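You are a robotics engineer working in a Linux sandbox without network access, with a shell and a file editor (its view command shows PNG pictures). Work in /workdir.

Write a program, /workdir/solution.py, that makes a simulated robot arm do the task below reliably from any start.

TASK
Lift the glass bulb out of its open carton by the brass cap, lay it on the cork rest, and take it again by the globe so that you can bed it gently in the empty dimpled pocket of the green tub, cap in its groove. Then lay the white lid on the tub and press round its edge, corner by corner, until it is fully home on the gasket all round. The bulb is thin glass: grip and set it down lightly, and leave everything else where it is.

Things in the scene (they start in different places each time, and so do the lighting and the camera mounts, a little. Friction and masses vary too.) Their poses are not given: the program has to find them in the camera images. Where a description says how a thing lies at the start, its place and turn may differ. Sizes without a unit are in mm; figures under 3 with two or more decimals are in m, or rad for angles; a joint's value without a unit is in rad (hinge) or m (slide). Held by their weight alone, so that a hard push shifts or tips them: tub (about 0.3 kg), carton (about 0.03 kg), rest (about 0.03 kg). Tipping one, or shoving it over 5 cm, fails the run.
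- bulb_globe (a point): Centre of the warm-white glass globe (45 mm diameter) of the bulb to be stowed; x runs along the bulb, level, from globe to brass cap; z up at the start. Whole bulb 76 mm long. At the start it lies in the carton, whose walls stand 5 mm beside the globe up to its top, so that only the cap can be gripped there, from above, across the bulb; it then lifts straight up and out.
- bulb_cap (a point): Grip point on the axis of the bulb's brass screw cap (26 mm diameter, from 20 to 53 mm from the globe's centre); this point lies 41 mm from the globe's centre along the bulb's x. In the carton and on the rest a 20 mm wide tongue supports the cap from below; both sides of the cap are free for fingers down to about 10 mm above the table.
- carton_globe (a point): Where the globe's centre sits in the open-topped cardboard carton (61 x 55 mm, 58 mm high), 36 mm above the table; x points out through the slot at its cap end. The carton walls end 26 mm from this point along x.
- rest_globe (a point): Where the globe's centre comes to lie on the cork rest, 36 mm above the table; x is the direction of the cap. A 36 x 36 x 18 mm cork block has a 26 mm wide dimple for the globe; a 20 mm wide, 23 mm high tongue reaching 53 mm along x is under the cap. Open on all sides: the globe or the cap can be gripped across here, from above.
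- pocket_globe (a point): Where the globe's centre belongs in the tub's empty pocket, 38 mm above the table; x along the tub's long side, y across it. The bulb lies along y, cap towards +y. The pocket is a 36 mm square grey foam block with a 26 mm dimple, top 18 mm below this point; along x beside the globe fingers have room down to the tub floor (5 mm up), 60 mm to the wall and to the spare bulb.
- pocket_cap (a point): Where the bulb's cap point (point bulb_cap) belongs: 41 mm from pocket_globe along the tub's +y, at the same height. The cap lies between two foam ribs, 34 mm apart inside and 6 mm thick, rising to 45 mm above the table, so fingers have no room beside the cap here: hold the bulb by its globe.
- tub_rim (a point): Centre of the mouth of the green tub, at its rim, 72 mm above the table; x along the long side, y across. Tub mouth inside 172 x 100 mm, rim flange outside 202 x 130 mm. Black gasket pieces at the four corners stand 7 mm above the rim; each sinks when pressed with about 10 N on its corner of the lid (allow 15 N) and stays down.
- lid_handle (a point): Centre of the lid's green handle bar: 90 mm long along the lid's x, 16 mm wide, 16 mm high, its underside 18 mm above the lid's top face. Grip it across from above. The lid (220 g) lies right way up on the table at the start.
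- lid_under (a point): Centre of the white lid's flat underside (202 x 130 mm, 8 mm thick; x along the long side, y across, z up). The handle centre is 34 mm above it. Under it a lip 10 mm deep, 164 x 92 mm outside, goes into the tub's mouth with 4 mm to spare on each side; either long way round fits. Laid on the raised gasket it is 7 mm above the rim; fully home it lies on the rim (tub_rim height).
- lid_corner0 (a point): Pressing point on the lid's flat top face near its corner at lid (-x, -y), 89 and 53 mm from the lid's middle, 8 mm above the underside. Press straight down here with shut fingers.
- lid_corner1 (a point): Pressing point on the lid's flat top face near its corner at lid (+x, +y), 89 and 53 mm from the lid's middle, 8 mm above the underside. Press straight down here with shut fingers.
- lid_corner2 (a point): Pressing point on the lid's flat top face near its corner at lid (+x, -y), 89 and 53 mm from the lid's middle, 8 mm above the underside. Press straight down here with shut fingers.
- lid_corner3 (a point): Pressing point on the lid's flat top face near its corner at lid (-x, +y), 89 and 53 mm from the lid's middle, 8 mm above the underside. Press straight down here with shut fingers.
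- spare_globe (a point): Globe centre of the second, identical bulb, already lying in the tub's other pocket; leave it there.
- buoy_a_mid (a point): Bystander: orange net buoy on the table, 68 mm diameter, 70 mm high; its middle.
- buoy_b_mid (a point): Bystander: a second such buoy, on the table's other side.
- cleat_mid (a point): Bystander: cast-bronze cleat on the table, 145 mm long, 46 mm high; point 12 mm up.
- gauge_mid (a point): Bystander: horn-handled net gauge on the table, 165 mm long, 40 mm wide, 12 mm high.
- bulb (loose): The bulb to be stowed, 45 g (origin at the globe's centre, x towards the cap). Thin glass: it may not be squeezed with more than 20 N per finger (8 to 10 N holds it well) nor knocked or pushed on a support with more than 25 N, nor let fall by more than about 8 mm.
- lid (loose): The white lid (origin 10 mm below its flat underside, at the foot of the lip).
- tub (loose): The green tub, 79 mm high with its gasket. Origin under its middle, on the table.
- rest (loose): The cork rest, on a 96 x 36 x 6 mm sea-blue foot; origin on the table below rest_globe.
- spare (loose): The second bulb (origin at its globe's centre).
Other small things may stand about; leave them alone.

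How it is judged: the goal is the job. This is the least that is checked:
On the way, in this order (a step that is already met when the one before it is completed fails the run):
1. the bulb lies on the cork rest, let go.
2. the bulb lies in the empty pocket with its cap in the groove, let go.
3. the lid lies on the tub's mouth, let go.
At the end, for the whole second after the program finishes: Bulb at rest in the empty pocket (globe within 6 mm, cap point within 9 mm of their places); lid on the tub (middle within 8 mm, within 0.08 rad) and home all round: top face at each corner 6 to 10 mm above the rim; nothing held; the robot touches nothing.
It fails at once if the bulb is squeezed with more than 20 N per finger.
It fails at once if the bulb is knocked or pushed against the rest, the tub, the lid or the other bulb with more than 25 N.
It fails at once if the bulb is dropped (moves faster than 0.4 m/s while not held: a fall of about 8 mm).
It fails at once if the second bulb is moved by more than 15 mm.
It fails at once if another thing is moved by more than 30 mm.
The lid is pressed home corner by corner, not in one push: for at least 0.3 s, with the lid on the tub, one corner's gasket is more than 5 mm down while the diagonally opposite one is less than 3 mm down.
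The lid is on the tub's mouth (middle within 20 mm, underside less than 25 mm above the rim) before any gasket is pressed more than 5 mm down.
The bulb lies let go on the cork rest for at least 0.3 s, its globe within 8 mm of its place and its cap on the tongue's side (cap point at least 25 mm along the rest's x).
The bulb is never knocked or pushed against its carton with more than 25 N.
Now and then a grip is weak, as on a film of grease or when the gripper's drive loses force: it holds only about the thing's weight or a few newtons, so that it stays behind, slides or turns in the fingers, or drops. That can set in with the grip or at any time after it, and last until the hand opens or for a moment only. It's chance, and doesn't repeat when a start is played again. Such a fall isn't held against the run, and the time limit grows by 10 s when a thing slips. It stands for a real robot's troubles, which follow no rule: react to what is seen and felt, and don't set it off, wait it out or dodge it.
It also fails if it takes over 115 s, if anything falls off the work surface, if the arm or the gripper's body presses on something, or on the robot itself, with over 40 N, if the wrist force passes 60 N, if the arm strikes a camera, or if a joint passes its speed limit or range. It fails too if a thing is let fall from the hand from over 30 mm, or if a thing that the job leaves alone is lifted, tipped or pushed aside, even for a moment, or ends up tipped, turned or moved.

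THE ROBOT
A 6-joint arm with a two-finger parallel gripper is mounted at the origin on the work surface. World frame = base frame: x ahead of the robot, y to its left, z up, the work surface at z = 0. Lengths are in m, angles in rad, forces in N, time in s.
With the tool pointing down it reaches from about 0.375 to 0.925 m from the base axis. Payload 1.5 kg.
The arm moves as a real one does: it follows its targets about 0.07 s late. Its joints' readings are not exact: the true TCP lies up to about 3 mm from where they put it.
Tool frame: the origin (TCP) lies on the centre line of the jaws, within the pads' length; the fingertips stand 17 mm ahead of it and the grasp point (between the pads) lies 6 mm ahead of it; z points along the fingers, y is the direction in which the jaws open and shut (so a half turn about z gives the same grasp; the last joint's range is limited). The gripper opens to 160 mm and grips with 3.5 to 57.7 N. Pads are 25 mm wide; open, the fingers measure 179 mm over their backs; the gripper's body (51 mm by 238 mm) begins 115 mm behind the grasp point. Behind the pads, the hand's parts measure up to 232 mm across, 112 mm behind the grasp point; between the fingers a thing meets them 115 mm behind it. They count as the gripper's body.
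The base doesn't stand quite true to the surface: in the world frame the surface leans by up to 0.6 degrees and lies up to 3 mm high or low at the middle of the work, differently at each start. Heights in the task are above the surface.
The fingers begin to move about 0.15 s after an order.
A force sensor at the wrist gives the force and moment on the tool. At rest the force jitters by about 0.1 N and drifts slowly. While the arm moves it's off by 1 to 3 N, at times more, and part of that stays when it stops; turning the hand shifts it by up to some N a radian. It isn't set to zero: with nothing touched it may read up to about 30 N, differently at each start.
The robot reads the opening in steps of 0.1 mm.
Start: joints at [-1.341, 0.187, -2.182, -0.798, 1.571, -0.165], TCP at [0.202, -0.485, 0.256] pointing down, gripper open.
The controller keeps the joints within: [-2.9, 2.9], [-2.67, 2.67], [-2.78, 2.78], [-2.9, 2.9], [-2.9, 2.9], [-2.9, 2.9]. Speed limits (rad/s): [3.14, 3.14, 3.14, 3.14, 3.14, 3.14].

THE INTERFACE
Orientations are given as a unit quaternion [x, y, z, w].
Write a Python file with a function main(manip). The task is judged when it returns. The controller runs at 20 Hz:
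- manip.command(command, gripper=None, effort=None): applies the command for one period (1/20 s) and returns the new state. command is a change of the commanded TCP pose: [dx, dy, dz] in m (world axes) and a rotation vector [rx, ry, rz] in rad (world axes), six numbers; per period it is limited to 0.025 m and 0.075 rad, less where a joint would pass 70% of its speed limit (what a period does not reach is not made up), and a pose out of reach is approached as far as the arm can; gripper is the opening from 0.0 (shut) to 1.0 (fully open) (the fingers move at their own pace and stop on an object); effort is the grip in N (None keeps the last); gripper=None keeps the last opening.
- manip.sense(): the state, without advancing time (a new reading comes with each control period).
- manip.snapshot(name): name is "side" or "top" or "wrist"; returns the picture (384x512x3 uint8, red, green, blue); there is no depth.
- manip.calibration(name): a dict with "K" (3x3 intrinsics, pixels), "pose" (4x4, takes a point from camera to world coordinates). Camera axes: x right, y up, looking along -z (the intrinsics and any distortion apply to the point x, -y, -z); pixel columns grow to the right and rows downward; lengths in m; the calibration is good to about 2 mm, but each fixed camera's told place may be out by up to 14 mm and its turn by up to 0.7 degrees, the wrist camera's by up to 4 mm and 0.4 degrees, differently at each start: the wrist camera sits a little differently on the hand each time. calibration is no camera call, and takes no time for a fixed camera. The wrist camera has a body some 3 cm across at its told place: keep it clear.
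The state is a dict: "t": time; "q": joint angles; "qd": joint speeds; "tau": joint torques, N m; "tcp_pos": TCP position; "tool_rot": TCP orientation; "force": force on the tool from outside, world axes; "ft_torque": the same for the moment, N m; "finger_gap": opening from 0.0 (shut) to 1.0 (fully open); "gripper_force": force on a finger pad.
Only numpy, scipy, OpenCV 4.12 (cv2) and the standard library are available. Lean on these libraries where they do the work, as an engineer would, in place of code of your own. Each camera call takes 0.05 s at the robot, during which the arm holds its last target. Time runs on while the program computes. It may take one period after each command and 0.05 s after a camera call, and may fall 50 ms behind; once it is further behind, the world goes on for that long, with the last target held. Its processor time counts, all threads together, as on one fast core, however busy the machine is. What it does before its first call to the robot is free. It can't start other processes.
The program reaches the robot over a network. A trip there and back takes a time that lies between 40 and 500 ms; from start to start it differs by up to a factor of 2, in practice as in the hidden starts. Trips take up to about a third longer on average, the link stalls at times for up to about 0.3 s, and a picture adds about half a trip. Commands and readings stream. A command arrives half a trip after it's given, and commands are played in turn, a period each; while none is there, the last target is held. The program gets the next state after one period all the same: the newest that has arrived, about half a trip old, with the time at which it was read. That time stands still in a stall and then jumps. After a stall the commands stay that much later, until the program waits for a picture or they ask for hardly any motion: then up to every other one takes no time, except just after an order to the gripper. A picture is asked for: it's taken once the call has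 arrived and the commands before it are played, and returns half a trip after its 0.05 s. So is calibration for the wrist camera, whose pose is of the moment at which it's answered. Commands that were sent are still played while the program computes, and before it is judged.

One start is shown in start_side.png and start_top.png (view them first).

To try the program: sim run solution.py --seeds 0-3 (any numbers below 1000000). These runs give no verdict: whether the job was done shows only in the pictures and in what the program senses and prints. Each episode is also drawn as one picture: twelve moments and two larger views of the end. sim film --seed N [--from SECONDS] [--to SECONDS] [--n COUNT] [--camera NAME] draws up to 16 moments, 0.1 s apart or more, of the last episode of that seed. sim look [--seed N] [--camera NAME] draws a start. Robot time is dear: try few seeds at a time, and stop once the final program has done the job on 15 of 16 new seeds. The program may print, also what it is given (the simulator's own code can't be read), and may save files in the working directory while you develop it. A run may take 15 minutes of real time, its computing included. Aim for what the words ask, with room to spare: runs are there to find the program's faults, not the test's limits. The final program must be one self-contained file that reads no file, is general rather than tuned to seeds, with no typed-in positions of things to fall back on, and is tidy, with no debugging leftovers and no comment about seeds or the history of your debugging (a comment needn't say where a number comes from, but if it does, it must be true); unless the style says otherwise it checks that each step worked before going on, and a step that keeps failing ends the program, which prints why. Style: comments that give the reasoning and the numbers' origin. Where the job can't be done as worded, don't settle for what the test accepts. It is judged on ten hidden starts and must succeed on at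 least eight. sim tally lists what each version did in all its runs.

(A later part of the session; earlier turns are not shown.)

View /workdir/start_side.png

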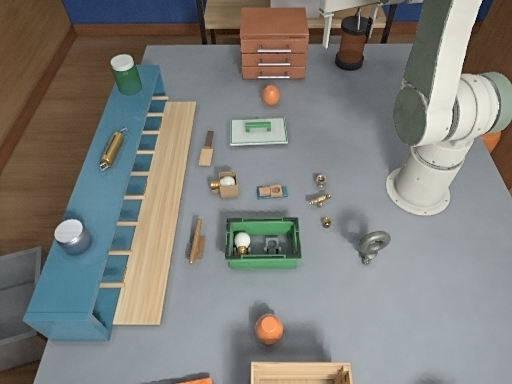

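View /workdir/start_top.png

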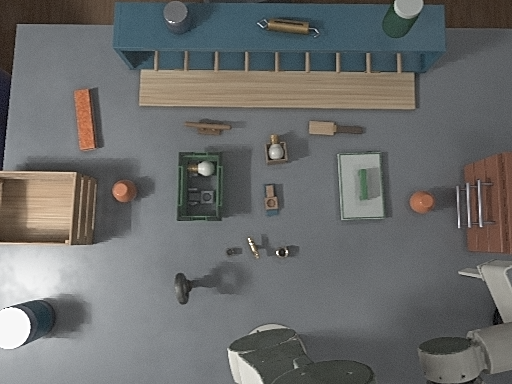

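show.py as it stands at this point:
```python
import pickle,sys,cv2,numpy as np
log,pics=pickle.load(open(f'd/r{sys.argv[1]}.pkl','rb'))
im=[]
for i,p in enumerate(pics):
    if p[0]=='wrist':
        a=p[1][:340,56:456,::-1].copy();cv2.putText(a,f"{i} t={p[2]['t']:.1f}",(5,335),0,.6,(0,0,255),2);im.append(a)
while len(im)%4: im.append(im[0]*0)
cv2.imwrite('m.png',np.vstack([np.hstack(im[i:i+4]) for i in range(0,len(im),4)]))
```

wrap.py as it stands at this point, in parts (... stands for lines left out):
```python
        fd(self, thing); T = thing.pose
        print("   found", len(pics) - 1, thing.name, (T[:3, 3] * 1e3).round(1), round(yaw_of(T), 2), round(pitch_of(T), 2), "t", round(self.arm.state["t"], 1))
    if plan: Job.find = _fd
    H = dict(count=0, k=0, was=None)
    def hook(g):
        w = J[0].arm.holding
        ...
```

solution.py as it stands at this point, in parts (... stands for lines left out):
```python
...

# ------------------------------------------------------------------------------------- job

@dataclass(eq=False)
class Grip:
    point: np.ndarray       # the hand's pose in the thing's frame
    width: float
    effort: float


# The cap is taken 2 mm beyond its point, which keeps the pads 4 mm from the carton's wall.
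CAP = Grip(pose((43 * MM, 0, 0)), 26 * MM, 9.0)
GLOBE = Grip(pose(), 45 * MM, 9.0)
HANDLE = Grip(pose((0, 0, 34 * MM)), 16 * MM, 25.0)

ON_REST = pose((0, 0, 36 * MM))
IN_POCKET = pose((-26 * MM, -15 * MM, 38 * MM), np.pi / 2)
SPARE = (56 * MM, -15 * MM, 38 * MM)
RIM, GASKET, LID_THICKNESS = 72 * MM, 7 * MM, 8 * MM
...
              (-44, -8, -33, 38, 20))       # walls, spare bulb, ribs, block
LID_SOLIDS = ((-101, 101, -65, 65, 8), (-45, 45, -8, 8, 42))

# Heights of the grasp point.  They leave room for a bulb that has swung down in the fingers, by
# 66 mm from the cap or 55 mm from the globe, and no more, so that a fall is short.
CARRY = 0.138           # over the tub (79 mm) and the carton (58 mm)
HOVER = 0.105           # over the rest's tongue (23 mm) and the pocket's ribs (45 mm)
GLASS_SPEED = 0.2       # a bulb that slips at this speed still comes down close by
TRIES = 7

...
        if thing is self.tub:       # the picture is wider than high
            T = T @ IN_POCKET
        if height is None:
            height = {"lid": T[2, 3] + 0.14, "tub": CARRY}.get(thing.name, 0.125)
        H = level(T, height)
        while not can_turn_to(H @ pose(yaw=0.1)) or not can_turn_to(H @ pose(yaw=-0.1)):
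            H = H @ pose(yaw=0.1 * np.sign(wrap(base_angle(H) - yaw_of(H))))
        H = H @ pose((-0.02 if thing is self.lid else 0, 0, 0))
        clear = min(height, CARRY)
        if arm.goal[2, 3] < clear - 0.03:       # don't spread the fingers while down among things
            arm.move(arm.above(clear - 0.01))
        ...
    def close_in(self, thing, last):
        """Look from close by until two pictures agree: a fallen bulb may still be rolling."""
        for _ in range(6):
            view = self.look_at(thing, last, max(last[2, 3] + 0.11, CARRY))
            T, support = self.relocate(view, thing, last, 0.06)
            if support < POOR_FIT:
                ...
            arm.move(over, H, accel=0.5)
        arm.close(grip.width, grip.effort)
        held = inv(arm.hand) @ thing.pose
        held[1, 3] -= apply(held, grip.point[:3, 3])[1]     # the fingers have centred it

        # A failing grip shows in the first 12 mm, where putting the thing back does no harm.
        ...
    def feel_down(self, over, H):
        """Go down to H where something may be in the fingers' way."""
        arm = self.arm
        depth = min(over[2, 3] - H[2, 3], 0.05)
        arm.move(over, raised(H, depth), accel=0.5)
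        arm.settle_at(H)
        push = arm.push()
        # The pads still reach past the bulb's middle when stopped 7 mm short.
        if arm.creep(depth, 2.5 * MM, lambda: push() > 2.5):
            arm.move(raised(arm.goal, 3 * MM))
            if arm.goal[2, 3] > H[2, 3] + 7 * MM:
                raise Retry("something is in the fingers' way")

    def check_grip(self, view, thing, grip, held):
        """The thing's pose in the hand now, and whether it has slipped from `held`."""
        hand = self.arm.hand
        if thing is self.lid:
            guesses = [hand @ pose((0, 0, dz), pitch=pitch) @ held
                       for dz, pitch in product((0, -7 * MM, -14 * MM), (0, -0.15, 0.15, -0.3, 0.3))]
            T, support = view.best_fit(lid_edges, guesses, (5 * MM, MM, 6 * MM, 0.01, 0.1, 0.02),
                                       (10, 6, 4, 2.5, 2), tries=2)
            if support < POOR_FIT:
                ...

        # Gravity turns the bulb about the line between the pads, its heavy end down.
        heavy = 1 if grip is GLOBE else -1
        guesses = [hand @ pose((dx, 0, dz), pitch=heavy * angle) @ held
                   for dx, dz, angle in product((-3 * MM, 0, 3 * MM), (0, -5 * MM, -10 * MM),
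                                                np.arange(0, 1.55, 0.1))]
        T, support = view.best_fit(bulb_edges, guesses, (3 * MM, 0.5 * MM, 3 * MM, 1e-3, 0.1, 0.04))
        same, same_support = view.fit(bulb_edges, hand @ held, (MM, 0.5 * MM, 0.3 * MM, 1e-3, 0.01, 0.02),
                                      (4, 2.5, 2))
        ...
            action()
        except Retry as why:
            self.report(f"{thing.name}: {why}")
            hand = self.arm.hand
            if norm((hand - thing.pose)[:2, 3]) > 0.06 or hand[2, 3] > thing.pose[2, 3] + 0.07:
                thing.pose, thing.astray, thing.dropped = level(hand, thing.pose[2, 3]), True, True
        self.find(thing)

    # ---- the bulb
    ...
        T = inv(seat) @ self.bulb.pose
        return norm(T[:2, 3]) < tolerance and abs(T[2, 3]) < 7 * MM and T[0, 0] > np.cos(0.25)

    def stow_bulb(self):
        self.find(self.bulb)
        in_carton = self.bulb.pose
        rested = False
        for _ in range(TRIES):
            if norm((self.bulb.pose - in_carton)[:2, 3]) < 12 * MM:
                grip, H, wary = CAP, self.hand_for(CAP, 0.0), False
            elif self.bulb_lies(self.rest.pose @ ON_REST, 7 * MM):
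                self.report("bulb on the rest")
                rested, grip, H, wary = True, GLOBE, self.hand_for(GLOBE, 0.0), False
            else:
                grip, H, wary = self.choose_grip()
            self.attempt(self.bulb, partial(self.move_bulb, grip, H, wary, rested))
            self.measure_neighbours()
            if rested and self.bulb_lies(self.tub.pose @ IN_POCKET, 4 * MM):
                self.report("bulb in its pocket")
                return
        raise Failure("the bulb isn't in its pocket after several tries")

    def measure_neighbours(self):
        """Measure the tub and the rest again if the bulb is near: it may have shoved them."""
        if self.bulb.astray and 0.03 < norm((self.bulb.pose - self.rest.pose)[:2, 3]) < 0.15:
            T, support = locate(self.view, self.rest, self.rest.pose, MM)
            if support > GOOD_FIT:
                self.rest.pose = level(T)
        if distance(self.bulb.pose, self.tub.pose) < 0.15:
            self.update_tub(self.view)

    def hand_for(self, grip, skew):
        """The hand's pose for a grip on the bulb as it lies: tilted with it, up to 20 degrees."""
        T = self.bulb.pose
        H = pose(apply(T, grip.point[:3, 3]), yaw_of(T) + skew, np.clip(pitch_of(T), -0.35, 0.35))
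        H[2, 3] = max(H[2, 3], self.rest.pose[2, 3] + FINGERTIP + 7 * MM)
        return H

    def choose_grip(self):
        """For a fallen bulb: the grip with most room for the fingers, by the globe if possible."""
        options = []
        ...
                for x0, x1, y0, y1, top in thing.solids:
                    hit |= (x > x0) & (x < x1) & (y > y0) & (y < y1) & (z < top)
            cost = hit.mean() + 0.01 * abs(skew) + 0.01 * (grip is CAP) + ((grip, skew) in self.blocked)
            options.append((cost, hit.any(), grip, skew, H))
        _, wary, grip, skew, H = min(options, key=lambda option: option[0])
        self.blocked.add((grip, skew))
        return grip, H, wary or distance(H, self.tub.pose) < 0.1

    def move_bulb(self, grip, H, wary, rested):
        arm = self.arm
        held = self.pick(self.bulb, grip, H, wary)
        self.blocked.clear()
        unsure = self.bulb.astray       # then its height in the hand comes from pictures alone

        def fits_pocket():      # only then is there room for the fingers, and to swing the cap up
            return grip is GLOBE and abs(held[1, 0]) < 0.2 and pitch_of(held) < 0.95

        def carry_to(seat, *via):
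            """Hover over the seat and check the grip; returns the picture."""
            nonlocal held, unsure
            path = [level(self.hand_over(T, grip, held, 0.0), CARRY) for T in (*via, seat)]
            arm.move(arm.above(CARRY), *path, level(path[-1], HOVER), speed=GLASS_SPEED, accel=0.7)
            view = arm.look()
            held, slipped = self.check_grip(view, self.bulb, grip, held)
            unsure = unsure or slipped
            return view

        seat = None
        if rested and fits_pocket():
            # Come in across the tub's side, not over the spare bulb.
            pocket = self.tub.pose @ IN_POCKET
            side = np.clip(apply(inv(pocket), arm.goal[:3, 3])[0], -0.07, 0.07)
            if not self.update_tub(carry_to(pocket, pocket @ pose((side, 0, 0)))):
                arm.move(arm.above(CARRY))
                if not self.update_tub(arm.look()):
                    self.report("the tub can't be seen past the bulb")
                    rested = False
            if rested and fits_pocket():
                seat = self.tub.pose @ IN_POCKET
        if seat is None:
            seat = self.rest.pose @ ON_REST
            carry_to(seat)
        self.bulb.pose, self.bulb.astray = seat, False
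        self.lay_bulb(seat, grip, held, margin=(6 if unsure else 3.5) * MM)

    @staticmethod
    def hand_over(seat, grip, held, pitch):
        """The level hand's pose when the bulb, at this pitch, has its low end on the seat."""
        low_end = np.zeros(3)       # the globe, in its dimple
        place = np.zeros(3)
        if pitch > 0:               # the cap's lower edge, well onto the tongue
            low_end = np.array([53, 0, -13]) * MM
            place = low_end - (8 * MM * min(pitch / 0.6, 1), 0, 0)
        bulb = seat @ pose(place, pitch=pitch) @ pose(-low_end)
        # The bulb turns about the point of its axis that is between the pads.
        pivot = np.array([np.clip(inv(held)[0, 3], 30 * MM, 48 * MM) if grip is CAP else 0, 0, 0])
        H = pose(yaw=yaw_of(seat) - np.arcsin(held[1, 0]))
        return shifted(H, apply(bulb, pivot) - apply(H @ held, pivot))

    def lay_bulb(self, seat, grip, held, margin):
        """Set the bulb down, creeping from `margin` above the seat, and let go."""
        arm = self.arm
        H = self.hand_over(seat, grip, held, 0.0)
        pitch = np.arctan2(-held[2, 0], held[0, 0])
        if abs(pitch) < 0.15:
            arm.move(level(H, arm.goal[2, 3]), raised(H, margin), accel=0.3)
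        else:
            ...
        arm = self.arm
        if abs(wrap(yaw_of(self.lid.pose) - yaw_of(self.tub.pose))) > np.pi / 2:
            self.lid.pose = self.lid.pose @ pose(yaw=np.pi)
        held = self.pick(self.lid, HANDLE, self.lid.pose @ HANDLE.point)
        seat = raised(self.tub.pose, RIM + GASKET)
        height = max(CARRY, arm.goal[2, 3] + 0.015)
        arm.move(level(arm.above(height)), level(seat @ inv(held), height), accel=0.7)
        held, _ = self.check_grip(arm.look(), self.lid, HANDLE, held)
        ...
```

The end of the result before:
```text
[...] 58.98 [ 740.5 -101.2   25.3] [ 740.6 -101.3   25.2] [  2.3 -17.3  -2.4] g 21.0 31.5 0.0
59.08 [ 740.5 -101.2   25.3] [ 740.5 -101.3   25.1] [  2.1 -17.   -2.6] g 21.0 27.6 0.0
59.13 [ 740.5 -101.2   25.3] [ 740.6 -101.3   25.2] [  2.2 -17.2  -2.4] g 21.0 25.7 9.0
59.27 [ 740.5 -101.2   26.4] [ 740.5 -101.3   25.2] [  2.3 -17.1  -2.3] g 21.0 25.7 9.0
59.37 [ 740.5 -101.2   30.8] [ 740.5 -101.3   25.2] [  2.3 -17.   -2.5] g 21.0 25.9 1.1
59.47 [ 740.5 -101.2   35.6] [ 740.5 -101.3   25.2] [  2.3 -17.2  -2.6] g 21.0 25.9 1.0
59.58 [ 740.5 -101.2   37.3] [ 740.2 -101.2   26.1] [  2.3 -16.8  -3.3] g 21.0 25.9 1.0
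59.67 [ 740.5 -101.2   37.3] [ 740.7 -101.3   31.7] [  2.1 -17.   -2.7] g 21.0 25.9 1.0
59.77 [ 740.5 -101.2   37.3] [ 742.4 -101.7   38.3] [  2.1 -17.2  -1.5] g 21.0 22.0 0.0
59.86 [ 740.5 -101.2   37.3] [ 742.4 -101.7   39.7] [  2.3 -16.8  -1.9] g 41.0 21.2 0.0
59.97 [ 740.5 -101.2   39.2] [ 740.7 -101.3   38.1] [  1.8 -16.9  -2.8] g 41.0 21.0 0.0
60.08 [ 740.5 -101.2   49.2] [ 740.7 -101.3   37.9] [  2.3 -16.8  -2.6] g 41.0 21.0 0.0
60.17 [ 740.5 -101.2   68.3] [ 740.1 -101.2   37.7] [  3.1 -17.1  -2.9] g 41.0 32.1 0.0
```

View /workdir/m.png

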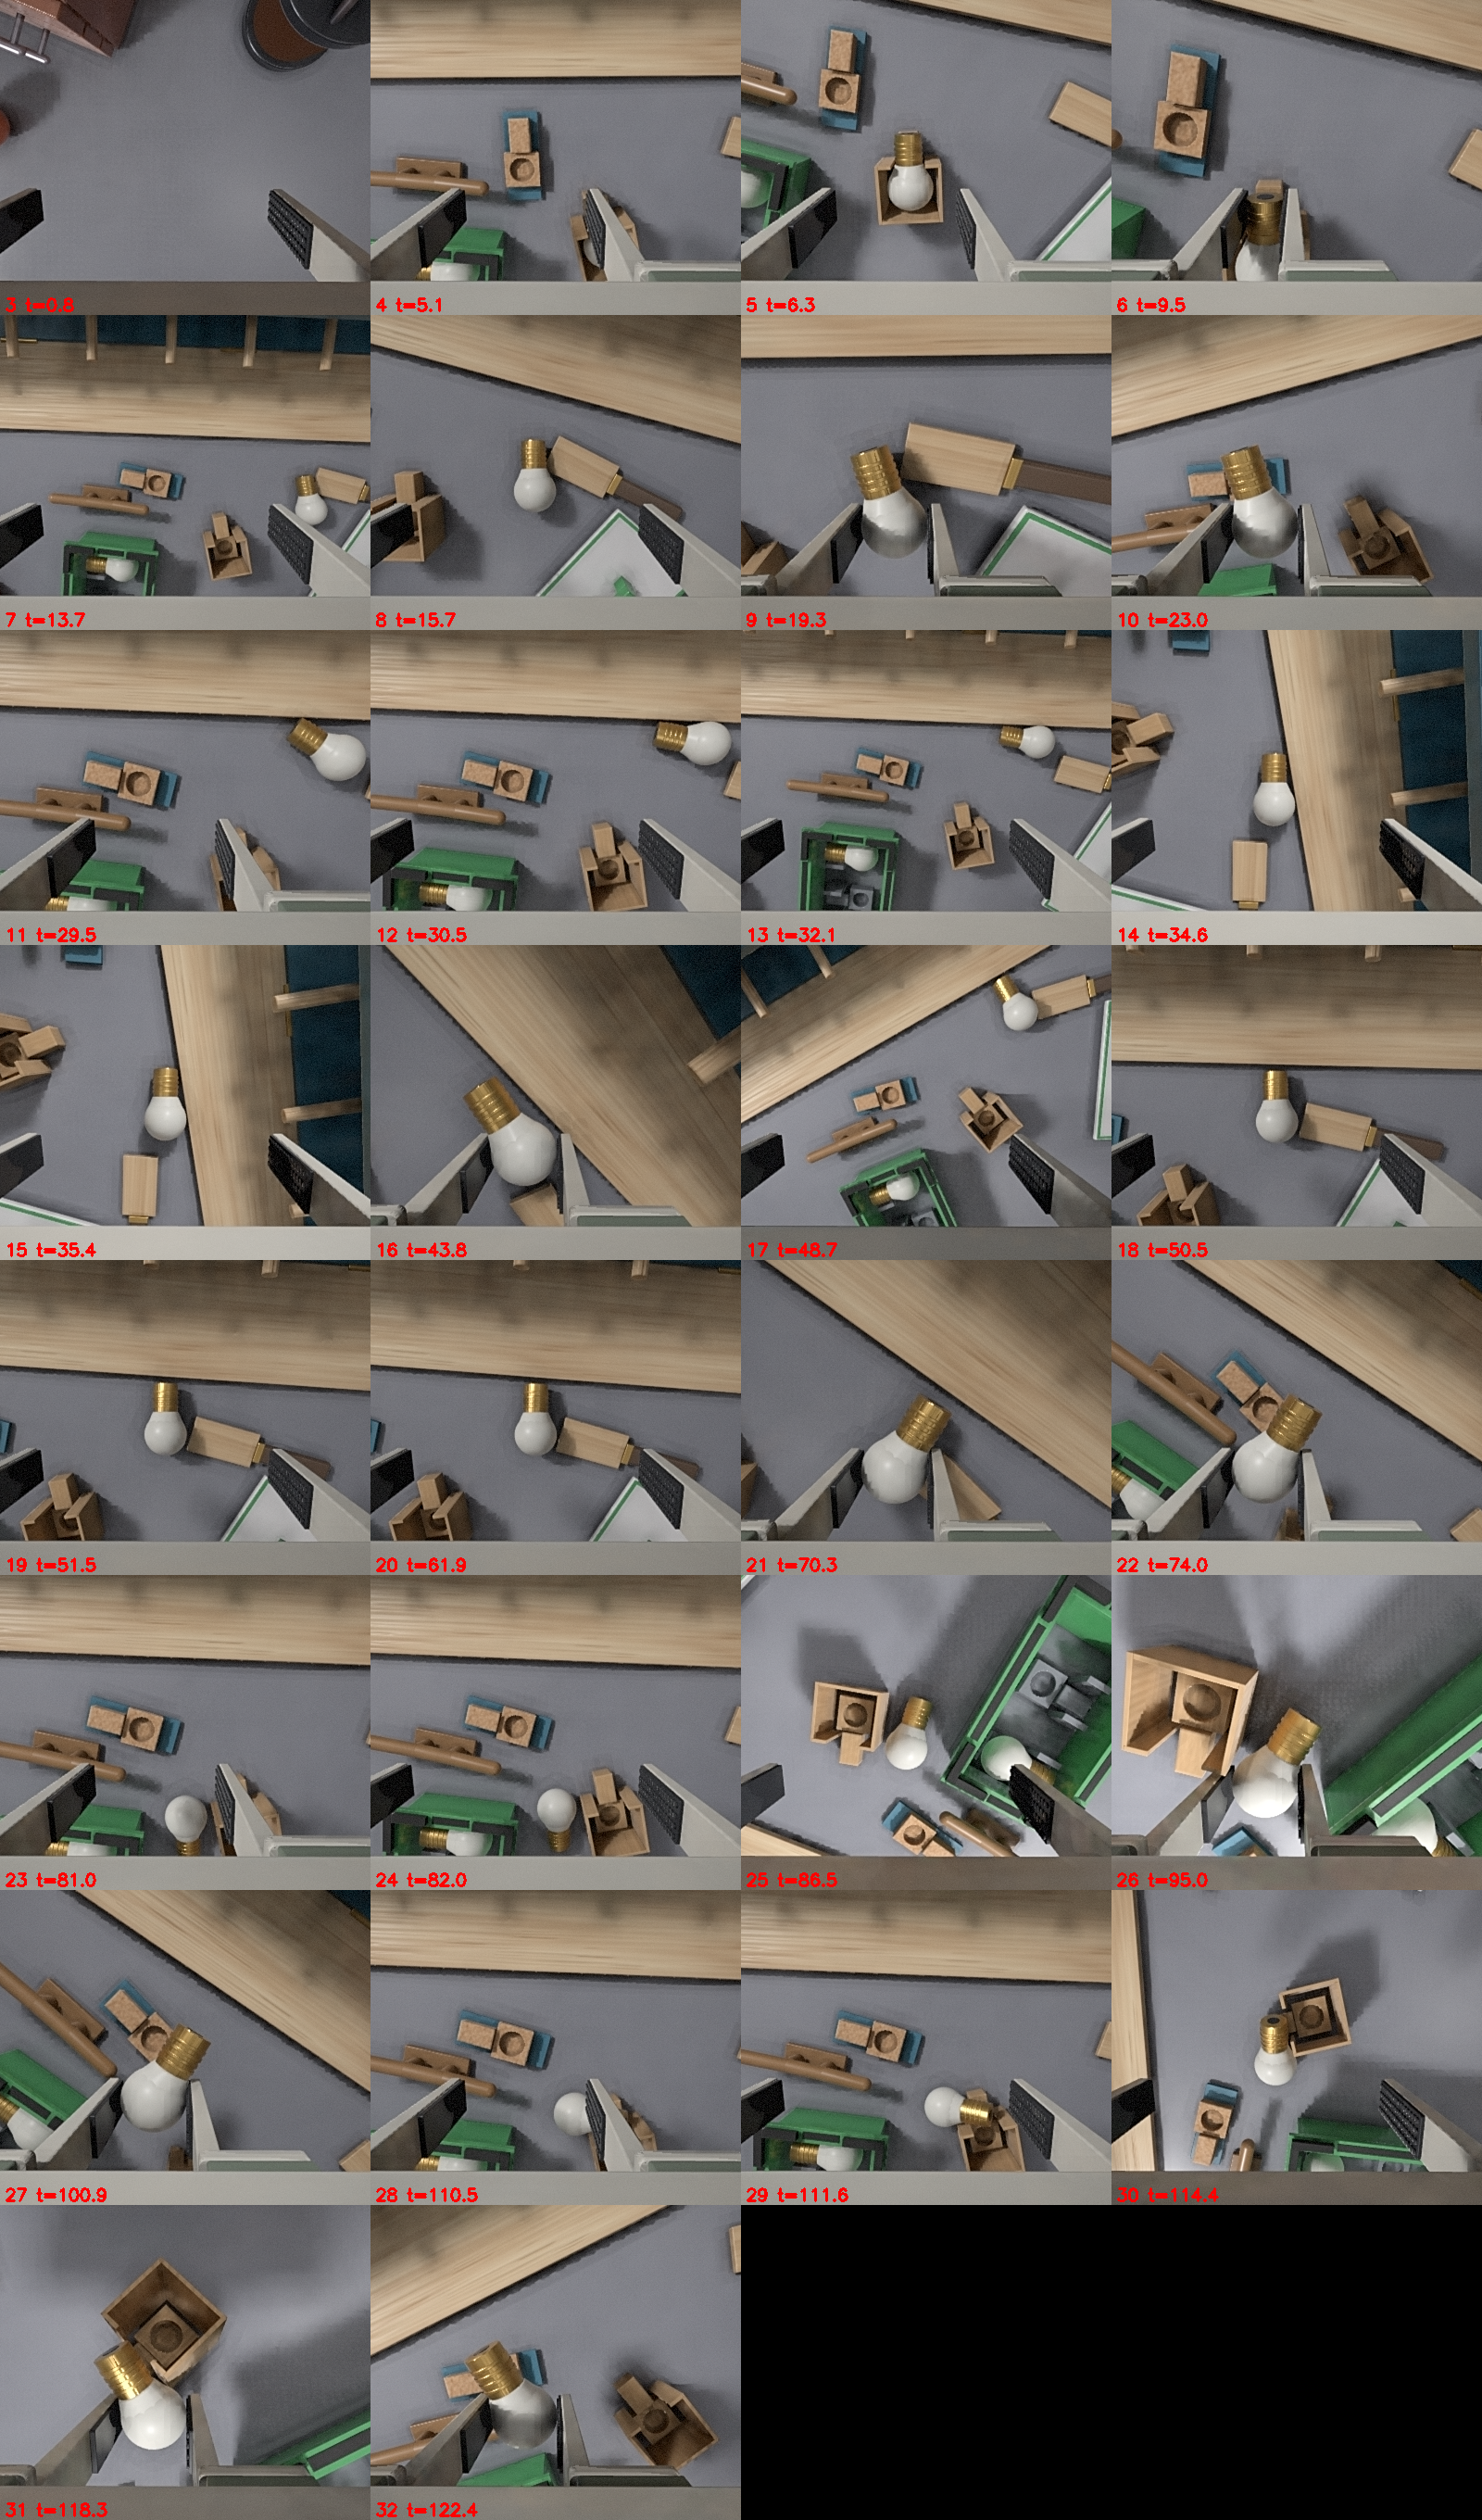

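```bash
cd /workdir; python3 - <<'E'
s=open('solution.py').read()
def rep(a,b,n=1):
    global s
    assert s.count(a)==n,(a,s.count(a)); s=s.replace(a,b)
def between(a,b,new):
    global s
    i=s.index(a);j=s.index(b,i);s=s[:i]+new+s[j:]
between("@dataclass(eq=False)","ON_REST =",'''@dataclass(eq=False)
class Grip:
    point: tuple            # between the pads, in the thing's frame
    width: float
    effort: float
    depth: float            # how far past the point the hand goes, to leave pad to spare in a slide


# The cap is taken 2 mm beyond its point, which keeps the pads 4 mm from the carton's wall.
CAP = Grip((43 * MM, 0, 0), 26 * MM, 9.0, 5 * MM)
GLOBE = Grip((0, 0, 0), 45 * MM, 9.0, 9 * MM)
HANDLE = Grip((0, 0, 34 * MM), 16 * MM, 25.0, 6 * MM)

''')
between("# Heights of the grasp point.","GLASS_SPEED",'''CARTON_HEIGHT = 58 * MM
CLEAR = 0.14            # a hand height at which fingers or lid pass over the tub with 2 cm to spare
''')
rep('"tub": CARRY}','"tub": CLEAR}');rep("clear = min(height, CARRY)","clear = min(height, CLEAR)");rep("max(last[2, 3] + 0.11, CARRY)","max(last[2, 3] + 0.11, CLEAR)")
rep("height = max(CARRY, arm.goal","height = max(CLEAR, arm.goal")
rep("apply(held, grip.point[:3, 3])[1]","apply(held, grip.point)[1]")
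rep("self.lid.pose @ HANDLE.point)","self.lid.pose @ raised(pose(HANDLE.point), -HANDLE.depth))")
rep("depth = min(over[2, 3] - H[2, 3], 0.05)","depth = 0.04        # the fingertips start above the tallest bystander near the bulb, the cleat")
rep('''        # The pads still reach past the bulb's middle when stopped 7 mm short.
        if arm.creep(depth, 2.5 * MM, lambda: push() > 2.5):
            arm.move(raised(arm.goal, 3 * MM))
            if arm.goal[2, 3] > H[2, 3] + 7 * MM:
''','''        if arm.creep(depth, 2.5 * MM, lambda: push() > 2.5):
            arm.move(raised(arm.goal, 3 * MM))
            if arm.goal[2, 3] > H[2, 3] + 3 * MM:
''')
rep('''        hand = self.arm.hand
        if thing is self.lid:
            guesses = [hand @ pose((0, 0, dz), pitch=pitch) @ held
                       for dz, pitch in product((0, -7 * MM, -14 * MM), (0, -0.15, 0.15, -0.3, 0.3))]
''','''        hand, between_pads = self.arm.hand, apply(held, grip.point)

        def slid(dx, dz, pitch):
            return hand @ pose(between_pads + (dx * MM, 0, dz * MM), pitch=pitch) @ pose(-between_pads) @ held

        if thing is self.lid:
            guesses = [slid(0, dz, pitch) for dz, pitch in product((0, -7, -14, -21), (0, -0.15, 0.15, -0.3, 0.3))]
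''')
between("        guesses = [hand @ pose((dx, 0, dz), pitch=heavy","        T, support = view.best_fit(bulb_edges, guesses, (3",'''        guesses = [slid(dx, dz, heavy * angle)
                   for dx, dz, angle in product((-3, 0, 3), (0, -6, -12, -18), np.arange(0, 1.55, 0.1))]
''')
between("    def stow_bulb","    def choose_grip",'''    def stow_bulb(self):
        self.find(self.bulb)
        in_carton = self.bulb.pose
        rested = False
        for _ in range(TRIES):
            if norm((self.bulb.pose - in_carton)[:2, 3]) < 12 * MM:
                grip, H, wary = CAP, self.hand_for(CAP), False
            elif self.bulb_lies(self.rest.pose @ ON_REST, 7 * MM):
                self.report("bulb on the rest")
                rested, grip, H, wary = True, GLOBE, self.hand_for(GLOBE), False
            else:
                self.rest.astray = True     # the bulb weighs more than the rest and may have hit it
                grip, H, wary = self.choose_grip()
            self.attempt(self.bulb, partial(self.move_bulb, grip, H, wary, rested))
            if distance(self.bulb.pose, self.tub.pose) < 0.15:
                self.update_tub(self.view)
            if rested and self.bulb_lies(self.tub.pose @ IN_POCKET, 4 * MM):
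                self.report("bulb in its pocket")
                return
        raise Failure("the bulb isn't in its pocket after several tries")

    def hand_for(self, grip, skew=0.0):
        """The hand's pose for a grip on the bulb as it lies: tilted with it, up to 20 degrees."""
        T = self.bulb.pose
        H = pose(apply(T, grip.point), yaw_of(T) + skew, np.clip(pitch_of(T), -0.35, 0.35))
        H = raised(H, 0 if self.bulb.astray else -grip.depth)       # only the seats have room below
        H[2, 3] = max(H[2, 3], self.rest.pose[2, 3] + FINGERTIP + 6 * MM)
        return H

''')
rep("options.append((cost, hit.any(), grip, skew, H))","options.append((cost, hit.mean() > 0.04, grip, skew, H))")
rep('''        _, wary, grip, skew, H = min(options, key=lambda option: option[0])
        self.blocked.add((grip, skew))
        return grip, H, wary or distance(H, self.tub.pose) < 0.1
''','''        _, tight, grip, skew, H = min(options, key=lambda option: option[0])
        self.blocked.add((grip, skew))
        # 4 mm higher the tips still reach past the bulb's middle, and they clear flat things.
        return grip, raised(H, 4 * MM * tight), tight or distance(H, self.tub.pose) < 0.1
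''')
between("    def move_bulb","    @staticmethod",'''    def move_bulb(self, grip, H, wary, rested):
        """Take the bulb to the pocket if it has been on the rest and is held right; else to the rest."""
        arm = self.arm
        held = self.pick(self.bulb, grip, H, wary)
        self.blocked.clear()
        unsure = self.bulb.astray       # then its height in the hand comes from pictures alone

        def fits_pocket():      # only then is there room for the fingers, and to swing the cap up
            return grip is GLOBE and abs(held[1, 0]) < 0.2 and pitch_of(held) < 0.95

        seat = None
        if rested and fits_pocket():
            # Come in across the tub's side, not over the spare bulb.
            pocket = self.tub.pose @ IN_POCKET
            side = np.clip(apply(inv(pocket), arm.goal[:3, 3])[0], -0.07, 0.07)
            view = self.carry_bulb(grip, held, pocket @ pose((side, 0, 0)), pocket)
            held, slipped = self.check_grip(view, self.bulb, grip, held)
            unsure |= slipped
            if not self.update_tub(view):
                arm.move(raised(arm.goal, 0.04))
                rested = self.update_tub(arm.look())
            if rested and fits_pocket():
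                seat = self.tub.pose @ IN_POCKET
        if seat is None:
            if self.rest.astray:        # look at it from one side, past the bulb
                self.relocate_rest(self.carry_bulb(grip, held, self.rest.pose @ pose((0, 0.09, 0))))
            seat = self.rest.pose @ ON_REST
            held, slipped = self.check_grip(self.carry_bulb(grip, held, seat), self.bulb, grip, held)
            unsure |= slipped
        self.bulb.pose, self.bulb.astray = seat, False
        self.lay_bulb(seat, grip, held, margin=(6 if unsure else 3.5) * MM)

    def carry_bulb(self, grip, held, *places):
        """Carry it over the places, as low as is safe so that a fall is short; returns a picture."""
        arm = self.arm
        path = [self.hand_over(T, grip, held, 0.0) for T in places]
        track = np.linspace(arm.goal[:3, 3], path[-1][:3, 3], 20)
        x, y, _ = apply(inv(self.tub.pose), track).T / MM
        near_tub = box(x, y, -165, 165, 130).any()      # its flange, and the bulb's reach round the hand
        tallest = RIM + GASKET if near_tub or self.bulb.astray else CARTON_HEIGHT
        lowest = min(held[2, 3] - 22.5 * MM, apply(held, (53 * MM, 0, 0))[2] - 13 * MM, -FINGERTIP)
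        z = self.rest.pose[2, 3] + tallest + 10 * MM - lowest
        # Off first and across after, without rounding the corner: the carton is only 5 mm away.
        arm.move(level(arm.above(z)), speed=GLASS_SPEED, accel=0.6)
        arm.move(*[level(H, z) for H in path], speed=GLASS_SPEED, accel=0.6)
        return arm.look()

    def relocate_rest(self, view):
        rest = self.rest
        _, T = view.search(rest_cues, rest.radius, raised(rest.pose, rest.cue_height)[:3, 3], (0.07, 0.07),
                           3 * MM, turns(32))
        T, support = locate(view, rest, level(T, rest.pose[2, 3]), MM)
        if support < POOR_FIT:
            raise Failure("can't find the rest again")
        rest.pose, rest.astray = level(T), False

''')
rep('''        # The bulb turns about the point of its axis that is between the pads.
        pivot = np.array([np.clip(inv(held)[0, 3], 30 * MM, 48 * MM) if grip is CAP else 0, 0, 0])
        H = pose(yaw=yaw_of(seat) - np.arcsin(held[1, 0]))
        return shifted(H, apply(bulb, pivot) - apply(H @ held, pivot))
''','''        # The bulb turns about the point between the pads, so that point keeps its place in the hand.
        H = pose(yaw=yaw_of(seat) - np.arcsin(held[1, 0]))
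        return shifted(H, apply(bulb, grip.point) - apply(H @ held, grip.point))
''')
open('solution.py','w').write(s)
w=open('wrap.py').read()
w=w.replace("    H = dict(count=0",'''    tilt = [p for p in plan if p[0] == "tilt"]; plan = [p for p in plan if p[0] != "tilt"]
    pk = Job.pick; N = [0]
    def _pk(self, thing, grip, H, wary=False):
        N[0] += 1
        for _, k, a in tilt:
            if k == N[0]:
                c = apply(thing.pose, grip.point) + thing.pose[:3, 0] * (0.005 if grip is CAP else 0)
                pk(self, thing, grip, pose(c + (0, 0, .002), yaw_of(H), a), wary)
                self.arm.move(raised(self.arm.goal, .09)); self.arm.move(level(self.arm.goal))
                print("   true pitch", -a)
                return inv(H) @ thing.pose
        return pk(self, thing, grip, H, wary)
    Job.pick = _pk
    H = dict(count=0''')
open('wrap.py','w').write(w)
E
echo '{"4":[["tilt",1,0.7],["tilt",2,-0.6],[3,2.6,0.6,2.0]]}' > plan.json; cat solution.py wrap.py > dev.py; sim run dev.py --seeds 6; python3 show.py 4
```

View /workdir/m.png

```text
seed 6: ran (87.35 s, 2.0 s of it while the program computed)
  peaks (forces smoothed over 0.04 s; joint_speed as a share of its limit): {'wrist_N': 31.61, 'joint_speed': 0.71}
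  printed:
    record 4 [['tilt', 1, 0.7], ['tilt', 2, -0.6], [3, 2.6, 0.6, 2.0]]
       found 5 bulb [602.4  25.2  38.7] -0.25 0.0 t 5.7
       true pitch -0.7
       held 7 [-36.9   0.5 -36.9] -0.66 -0.0
     12.9 s  bulb: turned -38 degrees in the fingers, easing it level
       found 8 bulb [478.3  23.5  39. ] 0.09 -0.0 t 24.5
     24.5 s  bulb on the rest
       true pitch 0.6
       held 10 [-1.8  0.2 -4.4] 0.31 0.0
     32.7 s  bulb: turned 18 degrees in the fingers, easing it level
       found 11 bulb [ 484.5 -262.2   40.7] 1.53 -0.0 t 40.4
     40.4 s  bulb in its pocket
       found 12 lid [531.5 250.3  11.2] 3.08 -0.0 t 43.6
     50.0 s  lid: it slipped out of the fingers
       found 16 lid [ 555.5 -127.    10.1] -0.05 0.02 t 54.3
       found 19 lid [ 511.  -249.9   81.6] -0.03 0.0 t 64.9
     64.9 s  lid on the tub
       found 20 lid [ 496.5 -250.6   72.8] -0.02 0.0 t 85.8
     85.8 s  corners felt at [-1.8 -0.4  1.4 -0.1] mm, lid seen at -1.8 mm
     85.8 s  lid home all round
seed 6 drawn, picture: /workdir/pics/film_9_6.png
1 run
```

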